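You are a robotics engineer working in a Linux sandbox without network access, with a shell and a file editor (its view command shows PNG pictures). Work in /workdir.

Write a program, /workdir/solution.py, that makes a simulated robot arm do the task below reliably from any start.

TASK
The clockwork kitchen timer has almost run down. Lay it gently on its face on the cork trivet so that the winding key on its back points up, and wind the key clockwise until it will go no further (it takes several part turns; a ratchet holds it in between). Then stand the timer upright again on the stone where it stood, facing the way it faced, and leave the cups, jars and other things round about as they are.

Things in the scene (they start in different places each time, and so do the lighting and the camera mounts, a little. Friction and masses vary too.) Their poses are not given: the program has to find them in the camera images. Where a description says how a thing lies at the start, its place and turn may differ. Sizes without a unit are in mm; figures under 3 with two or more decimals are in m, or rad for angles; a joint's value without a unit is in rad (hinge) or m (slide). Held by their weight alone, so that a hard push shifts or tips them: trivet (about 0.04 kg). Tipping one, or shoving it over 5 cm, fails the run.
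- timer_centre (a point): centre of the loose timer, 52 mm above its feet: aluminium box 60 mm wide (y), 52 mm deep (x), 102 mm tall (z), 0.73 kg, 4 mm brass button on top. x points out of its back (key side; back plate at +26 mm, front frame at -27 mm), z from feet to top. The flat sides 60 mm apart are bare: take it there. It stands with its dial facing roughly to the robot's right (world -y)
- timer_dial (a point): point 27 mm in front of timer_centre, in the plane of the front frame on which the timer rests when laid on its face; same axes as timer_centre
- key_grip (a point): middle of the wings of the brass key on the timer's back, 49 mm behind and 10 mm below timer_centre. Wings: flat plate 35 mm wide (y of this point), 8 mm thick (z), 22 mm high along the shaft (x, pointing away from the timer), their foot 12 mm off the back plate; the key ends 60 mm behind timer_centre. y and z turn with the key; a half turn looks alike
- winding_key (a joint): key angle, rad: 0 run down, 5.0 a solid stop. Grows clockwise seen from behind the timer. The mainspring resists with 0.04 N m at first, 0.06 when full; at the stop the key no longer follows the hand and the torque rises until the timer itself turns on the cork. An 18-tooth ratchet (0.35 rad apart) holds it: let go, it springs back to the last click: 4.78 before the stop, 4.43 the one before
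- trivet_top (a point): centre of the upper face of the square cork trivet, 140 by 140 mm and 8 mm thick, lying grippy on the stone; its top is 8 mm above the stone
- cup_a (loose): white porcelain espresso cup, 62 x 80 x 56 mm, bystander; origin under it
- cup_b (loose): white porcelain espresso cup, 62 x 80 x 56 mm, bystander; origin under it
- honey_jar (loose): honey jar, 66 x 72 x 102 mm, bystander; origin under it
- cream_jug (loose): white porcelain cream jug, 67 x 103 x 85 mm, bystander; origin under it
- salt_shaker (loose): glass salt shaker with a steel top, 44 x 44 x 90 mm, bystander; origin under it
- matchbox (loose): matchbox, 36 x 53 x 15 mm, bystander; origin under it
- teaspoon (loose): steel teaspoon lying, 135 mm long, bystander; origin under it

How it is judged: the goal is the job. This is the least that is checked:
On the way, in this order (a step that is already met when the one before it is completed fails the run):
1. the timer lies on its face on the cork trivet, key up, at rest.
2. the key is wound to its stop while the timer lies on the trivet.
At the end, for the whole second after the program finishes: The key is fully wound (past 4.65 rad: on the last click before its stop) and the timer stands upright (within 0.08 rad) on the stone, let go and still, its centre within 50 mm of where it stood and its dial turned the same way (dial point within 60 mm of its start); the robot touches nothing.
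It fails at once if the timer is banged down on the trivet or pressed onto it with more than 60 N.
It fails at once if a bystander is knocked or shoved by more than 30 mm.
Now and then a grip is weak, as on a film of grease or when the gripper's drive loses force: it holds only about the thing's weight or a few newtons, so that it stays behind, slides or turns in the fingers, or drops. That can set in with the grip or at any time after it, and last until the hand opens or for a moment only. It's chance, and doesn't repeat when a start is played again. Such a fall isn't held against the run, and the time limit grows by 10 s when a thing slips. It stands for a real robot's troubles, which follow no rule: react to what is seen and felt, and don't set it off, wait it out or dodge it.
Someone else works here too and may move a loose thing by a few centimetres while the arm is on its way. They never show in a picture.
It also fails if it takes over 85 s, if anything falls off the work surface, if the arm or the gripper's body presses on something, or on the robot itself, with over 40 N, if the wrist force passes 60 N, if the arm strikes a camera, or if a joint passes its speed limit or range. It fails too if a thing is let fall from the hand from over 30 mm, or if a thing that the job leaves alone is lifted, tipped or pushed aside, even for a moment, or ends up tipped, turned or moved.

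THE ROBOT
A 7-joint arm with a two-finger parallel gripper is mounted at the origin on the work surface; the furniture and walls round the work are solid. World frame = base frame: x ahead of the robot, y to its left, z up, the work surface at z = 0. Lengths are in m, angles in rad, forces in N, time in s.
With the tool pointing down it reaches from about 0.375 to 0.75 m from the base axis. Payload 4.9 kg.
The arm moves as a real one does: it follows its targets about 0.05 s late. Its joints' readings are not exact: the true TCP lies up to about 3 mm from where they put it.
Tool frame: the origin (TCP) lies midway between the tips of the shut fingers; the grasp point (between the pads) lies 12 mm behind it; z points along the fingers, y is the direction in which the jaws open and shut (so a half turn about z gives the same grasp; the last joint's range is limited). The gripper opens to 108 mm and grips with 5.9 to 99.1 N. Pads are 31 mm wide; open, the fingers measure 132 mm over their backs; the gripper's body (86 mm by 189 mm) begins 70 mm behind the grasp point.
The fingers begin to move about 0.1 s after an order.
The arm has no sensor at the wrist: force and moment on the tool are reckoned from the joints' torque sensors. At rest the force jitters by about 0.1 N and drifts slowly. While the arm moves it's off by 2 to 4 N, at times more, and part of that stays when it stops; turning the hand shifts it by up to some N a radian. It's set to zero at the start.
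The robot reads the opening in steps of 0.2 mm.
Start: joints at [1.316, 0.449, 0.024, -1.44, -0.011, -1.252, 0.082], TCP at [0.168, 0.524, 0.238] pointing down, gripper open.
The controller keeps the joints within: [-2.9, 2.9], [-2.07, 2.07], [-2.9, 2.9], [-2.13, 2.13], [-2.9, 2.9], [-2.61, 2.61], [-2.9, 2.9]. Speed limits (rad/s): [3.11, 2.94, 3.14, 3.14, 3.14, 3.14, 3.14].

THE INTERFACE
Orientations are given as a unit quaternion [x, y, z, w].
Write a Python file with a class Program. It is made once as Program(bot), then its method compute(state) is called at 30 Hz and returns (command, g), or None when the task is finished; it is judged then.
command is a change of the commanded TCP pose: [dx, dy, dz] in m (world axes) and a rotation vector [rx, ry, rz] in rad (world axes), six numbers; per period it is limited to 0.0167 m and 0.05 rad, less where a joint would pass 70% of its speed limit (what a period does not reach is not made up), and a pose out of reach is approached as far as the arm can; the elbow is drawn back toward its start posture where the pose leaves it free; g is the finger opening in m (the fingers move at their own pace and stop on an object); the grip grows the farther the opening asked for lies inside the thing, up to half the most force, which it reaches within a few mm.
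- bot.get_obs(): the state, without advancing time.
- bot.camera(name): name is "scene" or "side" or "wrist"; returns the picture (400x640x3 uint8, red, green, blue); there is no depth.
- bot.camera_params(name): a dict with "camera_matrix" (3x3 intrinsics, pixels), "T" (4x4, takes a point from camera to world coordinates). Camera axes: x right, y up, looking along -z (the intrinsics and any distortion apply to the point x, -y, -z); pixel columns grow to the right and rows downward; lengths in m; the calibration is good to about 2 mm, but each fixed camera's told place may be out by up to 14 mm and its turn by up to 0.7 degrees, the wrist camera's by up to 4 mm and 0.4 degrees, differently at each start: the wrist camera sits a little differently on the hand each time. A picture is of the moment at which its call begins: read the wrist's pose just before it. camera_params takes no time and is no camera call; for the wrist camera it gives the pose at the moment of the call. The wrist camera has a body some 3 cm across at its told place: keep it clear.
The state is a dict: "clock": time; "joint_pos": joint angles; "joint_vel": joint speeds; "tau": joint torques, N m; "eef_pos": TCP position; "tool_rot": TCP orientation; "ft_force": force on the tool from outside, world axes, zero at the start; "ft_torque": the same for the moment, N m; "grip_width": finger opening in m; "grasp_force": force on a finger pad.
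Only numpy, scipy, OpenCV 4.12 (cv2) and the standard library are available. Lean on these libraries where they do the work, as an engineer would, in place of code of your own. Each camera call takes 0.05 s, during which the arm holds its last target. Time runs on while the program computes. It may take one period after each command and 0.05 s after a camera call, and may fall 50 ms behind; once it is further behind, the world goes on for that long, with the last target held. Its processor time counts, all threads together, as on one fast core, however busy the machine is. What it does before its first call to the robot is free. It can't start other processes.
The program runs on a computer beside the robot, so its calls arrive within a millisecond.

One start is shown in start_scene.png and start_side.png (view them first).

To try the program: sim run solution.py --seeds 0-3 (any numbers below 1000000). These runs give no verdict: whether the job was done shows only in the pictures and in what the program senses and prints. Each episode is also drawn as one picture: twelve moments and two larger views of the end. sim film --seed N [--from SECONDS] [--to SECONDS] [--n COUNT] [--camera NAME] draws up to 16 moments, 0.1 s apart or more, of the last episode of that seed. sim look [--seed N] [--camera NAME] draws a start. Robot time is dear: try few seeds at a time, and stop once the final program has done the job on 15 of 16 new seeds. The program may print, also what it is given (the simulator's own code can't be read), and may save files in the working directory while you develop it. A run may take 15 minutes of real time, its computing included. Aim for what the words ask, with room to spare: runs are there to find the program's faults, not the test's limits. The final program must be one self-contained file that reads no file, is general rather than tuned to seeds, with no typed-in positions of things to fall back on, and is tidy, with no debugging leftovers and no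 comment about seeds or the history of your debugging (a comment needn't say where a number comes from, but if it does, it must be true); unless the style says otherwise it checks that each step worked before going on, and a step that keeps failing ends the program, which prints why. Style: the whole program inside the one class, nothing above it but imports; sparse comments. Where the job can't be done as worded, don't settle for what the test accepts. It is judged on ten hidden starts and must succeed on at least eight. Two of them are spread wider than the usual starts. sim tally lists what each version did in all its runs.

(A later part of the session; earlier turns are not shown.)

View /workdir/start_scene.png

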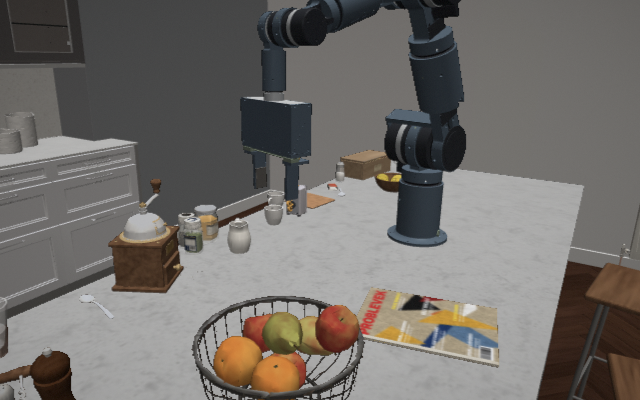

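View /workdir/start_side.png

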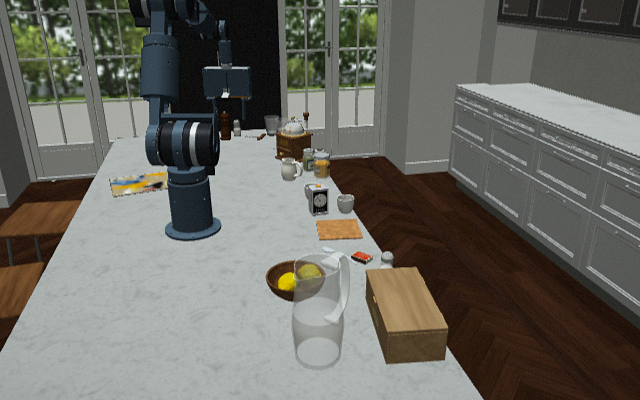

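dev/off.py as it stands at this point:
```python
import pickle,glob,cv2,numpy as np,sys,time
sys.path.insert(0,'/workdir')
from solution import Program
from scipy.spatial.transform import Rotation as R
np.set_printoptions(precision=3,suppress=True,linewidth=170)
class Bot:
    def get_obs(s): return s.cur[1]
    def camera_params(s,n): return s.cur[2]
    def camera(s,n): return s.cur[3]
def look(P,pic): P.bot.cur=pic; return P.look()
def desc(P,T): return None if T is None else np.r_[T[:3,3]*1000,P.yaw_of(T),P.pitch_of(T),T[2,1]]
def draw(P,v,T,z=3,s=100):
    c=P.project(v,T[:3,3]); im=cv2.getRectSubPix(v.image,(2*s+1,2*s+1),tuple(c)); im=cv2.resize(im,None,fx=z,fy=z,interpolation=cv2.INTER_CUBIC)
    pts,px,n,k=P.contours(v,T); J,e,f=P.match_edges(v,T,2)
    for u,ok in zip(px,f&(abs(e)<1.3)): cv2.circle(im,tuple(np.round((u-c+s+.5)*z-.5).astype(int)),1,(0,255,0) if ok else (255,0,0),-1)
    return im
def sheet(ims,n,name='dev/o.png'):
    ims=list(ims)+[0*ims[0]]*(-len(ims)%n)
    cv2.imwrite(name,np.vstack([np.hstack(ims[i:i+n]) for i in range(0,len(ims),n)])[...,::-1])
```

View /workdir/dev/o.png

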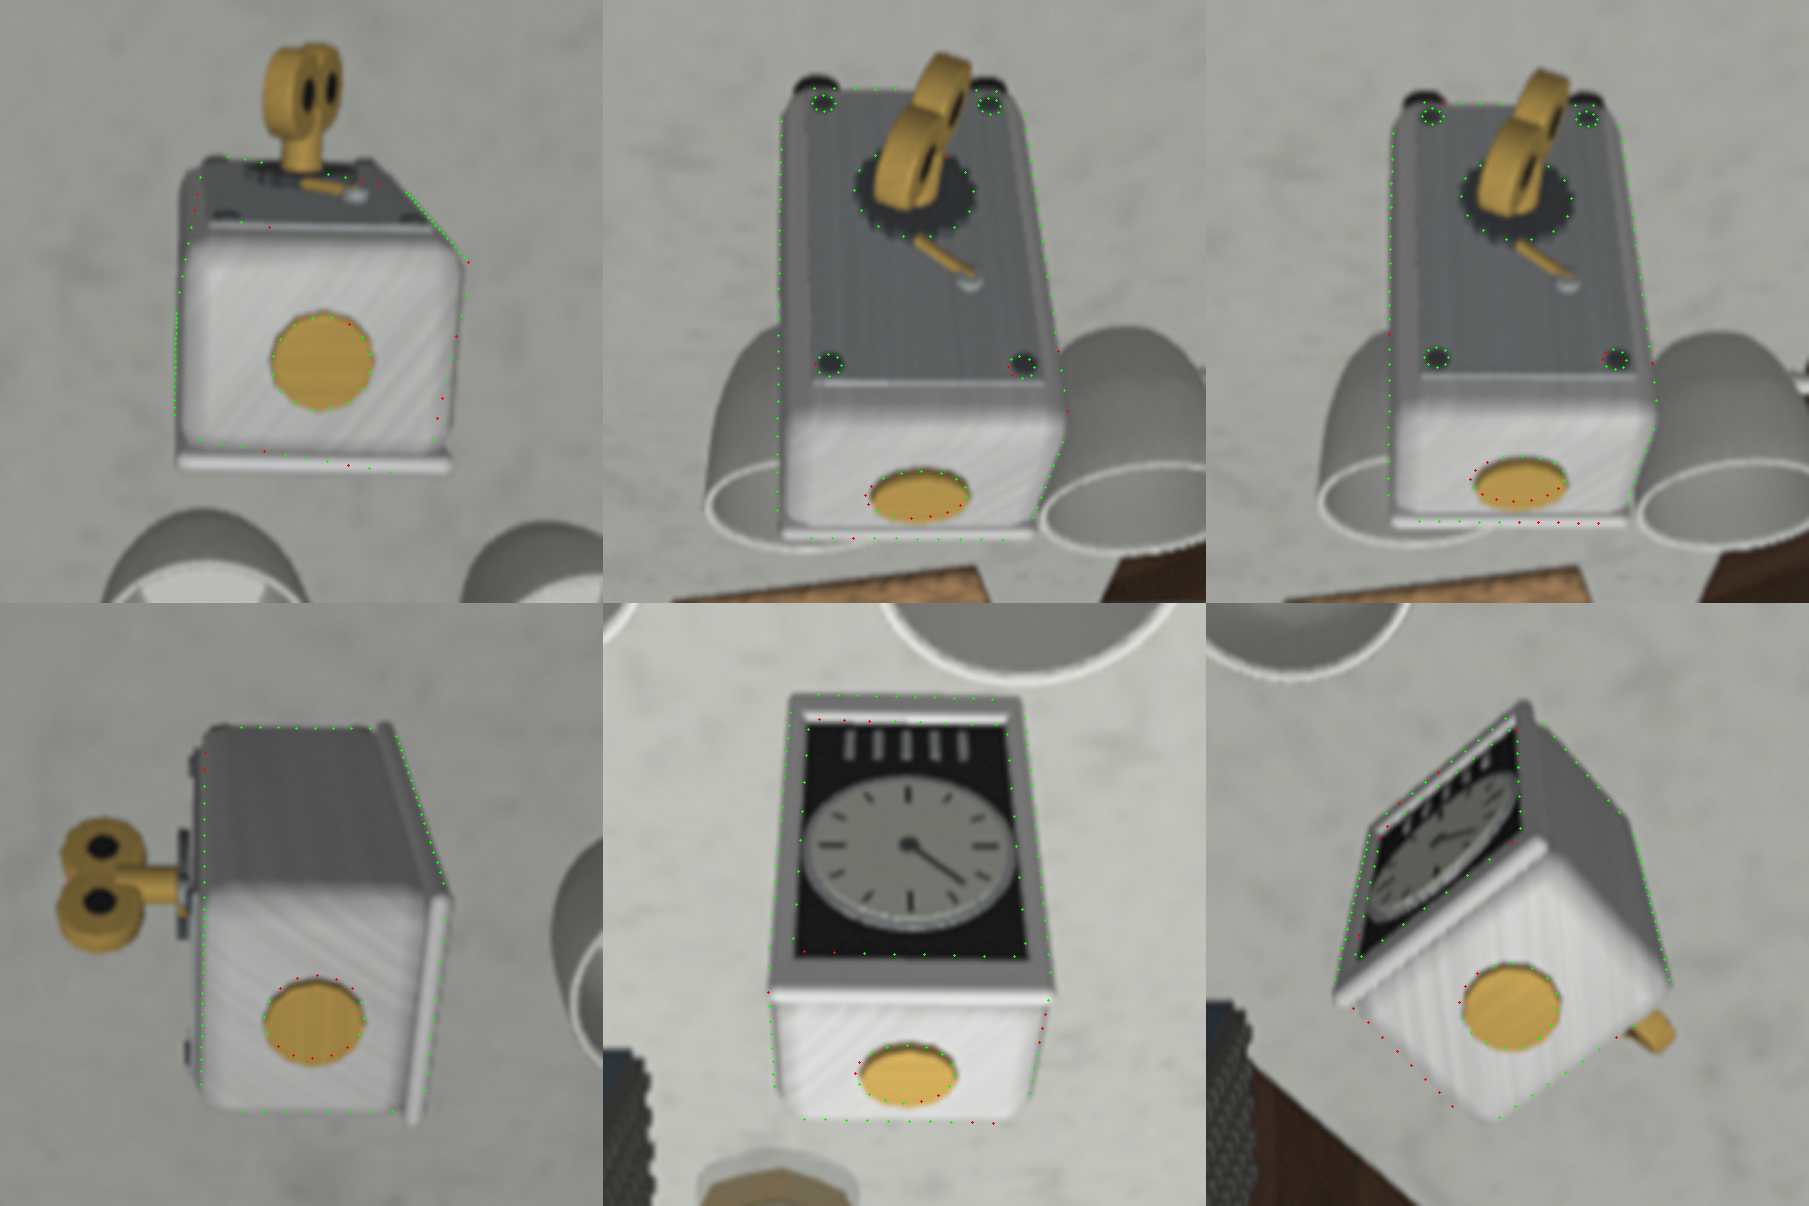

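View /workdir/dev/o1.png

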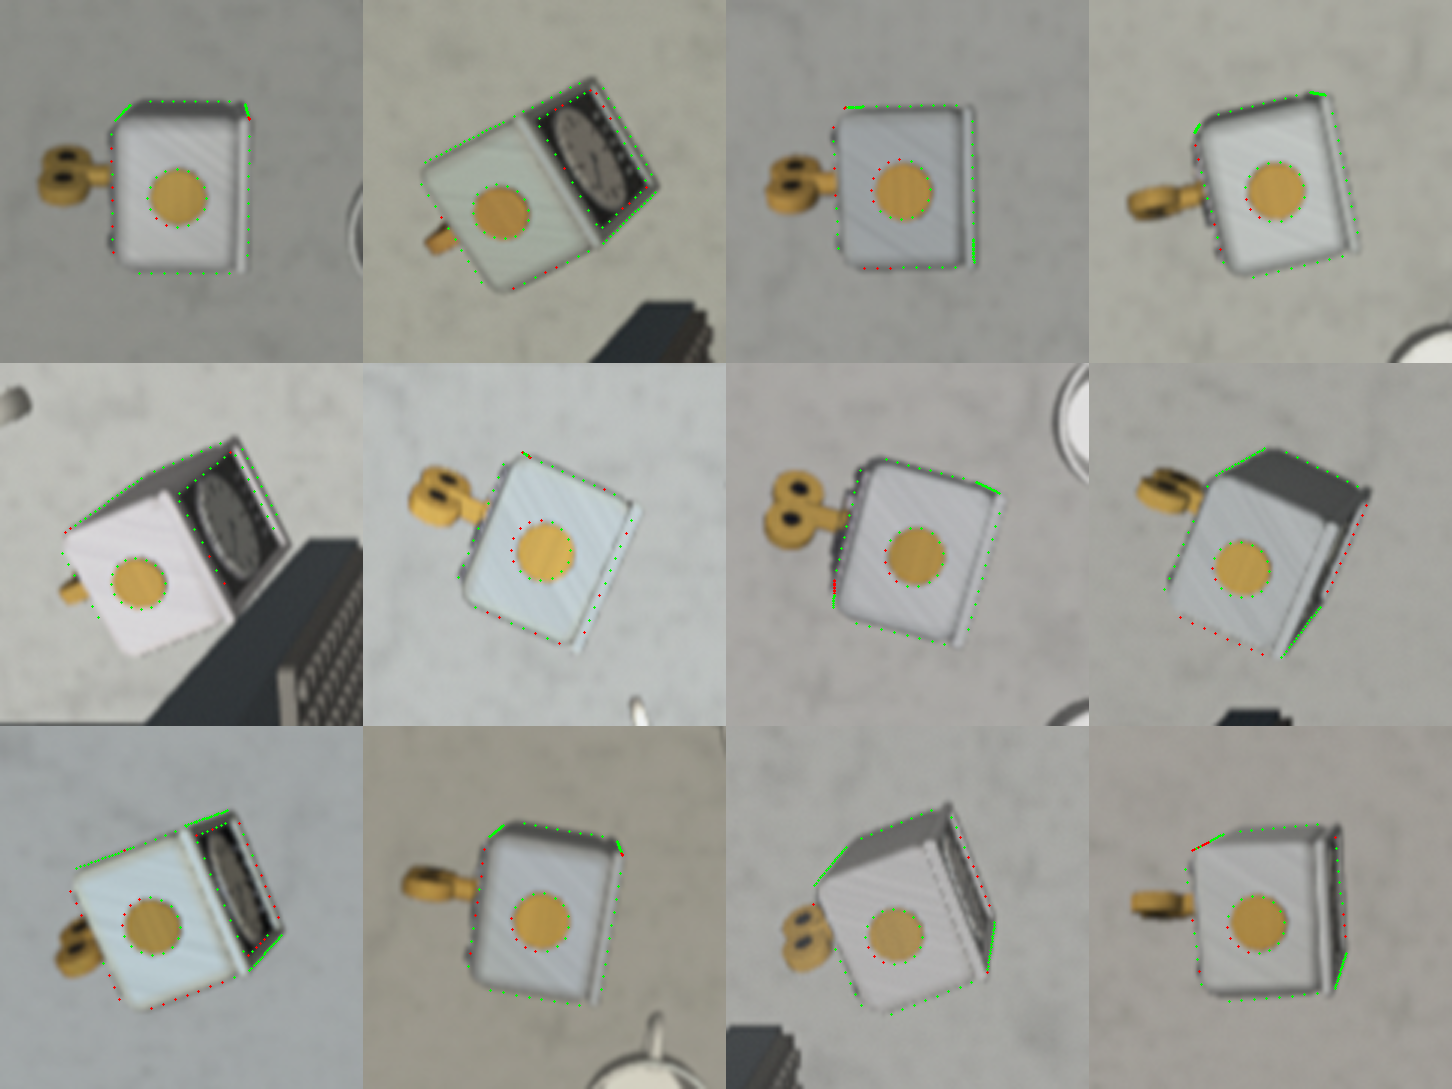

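```bash
cd /workdir; cat > dev/t2.py <<'E'
from off import *
o=[]
for f in sorted(glob.glob('dev/d/surv*')):
    log,pics=pickle.load(open(f,'rb'));P=Program(Bot());V=[look(P,p) for p in pics[2:]];P.calibrate(V)
    P.trivet=P.find_trivet(V);T=P.timer=P.find_timer(V)
    s=''
    for v,pt,r in((V[1],P.apply(T,P.BUTTON),6),(V[1],P.apply(T,P.KEY),12),(V[2],np.r_[P.trivet[:2],.008],35)):
      for wb in (1,0):
        h=cv2.cvtColor(cv2.GaussianBlur(v.image.astype('f4')/(P.white if wb else np.float32(150)),(0,0),.8),cv2.COLOR_RGB2HSV)
        w=cv2.getRectSubPix(h[...,0].copy(),(2*r+1,2*r+1),tuple(P.project(v,pt)));t=cv2.getRectSubPix(h[...,1].copy(),(2*r+1,2*r+1),tuple(P.project(v,pt)))
        m=t>.3
        s+=f"{np.percentile(w[m],[5,95]).round().astype(int)} {np.median(t[m]):.2f} "
      s+='|'
    print(P.white,s)
    H=P.map_heights(V); im=cv2.applyColorMap((H*2200).astype('u1'),cv2.COLORMAP_JET)[::-1,::-1,::-1]
    o.append(cv2.resize(im,None,fx=2,fy=2,interpolation=0))
sheet(o,3)
E
python3 dev/t2.py
cat > dev/t3.py <<'E'
from off import *
from scipy.optimize import least_squares
log,pics=pickle.load(open(sorted(glob.glob('dev/d/close*'))[-1],'rb'))
P=Program(Bot());V=[look(P,p) for p in pics[2:10]];P.calibrate(V);V=V[1:]
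T=P.resting((.4525,.1303),1.545,0,-.002)
for i in range(3): T,s=P.fit(V,T);print(desc(P,T),s)
sheet([draw(P,v,T,3,110) for v in V],3,'dev/o1.png')
E
python3 dev/t3.py
```

View /workdir/dev/o.png

View /workdir/dev/o1.png

```text
[143. 144. 139.] [40 41] 0.56 [41 42] 0.57 |[39 41] 0.53 [41 42] 0.54 |[29 30] 0.43 [31 31] 0.44 |
[159. 159. 147.] [35 37] 0.56 [37 38] 0.59 |[33 36] 0.54 [36 39] 0.56 |[28 29] 0.44 [31 32] 0.48 |
[152. 153. 149.] [37 38] 0.58 [38 39] 0.59 |[36 38] 0.57 [37 39] 0.57 |[28 29] 0.46 [30 30] 0.47 |
[172. 172. 162.] [38 39] 0.56 [39 40] 0.58 |[37 39] 0.54 [39 40] 0.56 |[26 27] 0.43 [29 29] 0.47 |
[184. 185. 179.] [37 40] 0.56 [39 40] 0.57 |[36 40] 0.53 [38 40] 0.54 |[29 29] 0.43 [30 31] 0.44 |
[187. 190. 189.] [40 41] 0.58 [42 42] 0.57 |[37 41] 0.58 [39 42] 0.58 |[30 31] 0.44 [32 33] 0.44 |
[172. 170. 167.] [40 41] 0.56 [39 40] 0.58 |[39 41] 0.55 [38 41] 0.56 |[32 33] 0.45 [32 33] 0.46 |
[161. 161. 156.] [40 41] 0.57 [41 42] 0.58 |[39 41] 0.54 [40 42] 0.55 |[29 30] 0.43 [30 31] 0.45 |
[161. 166. 166.] [40 40] 0.57 [42 43] 0.56 |[35 40] 0.57 [38 42] 0.56 |[31 32] 0.43 [34 34] 0.41 |
[153. 150. 138.] [40 41] 0.55 [40 41] 0.59 |[37 40] 0.55 [38 40] 0.58 |[32 32] 0.44 [33 34] 0.50 |
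[165. 166. 162.] [38 39] 0.47 [39 40] 0.48 |[36 39] 0.43 [38 40] 0.44 |[29 29] 0.42 [30 31] 0.43 |
[161. 158. 152.] [40 40] 0.57 [39 40] 0.60 |[38 40] 0.54 [38 39] 0.56 |[30 31] 0.44 [30 31] 0.47 |
[451.734 130.451  49.661   1.585   0.      0.   ] 0.5655172413793104
[452.121 130.191  49.651   1.602   0.      0.   ] 0.5729442970822282
[452.178 130.185  49.638   1.603   0.      0.   ] 0.5716180371352785
```

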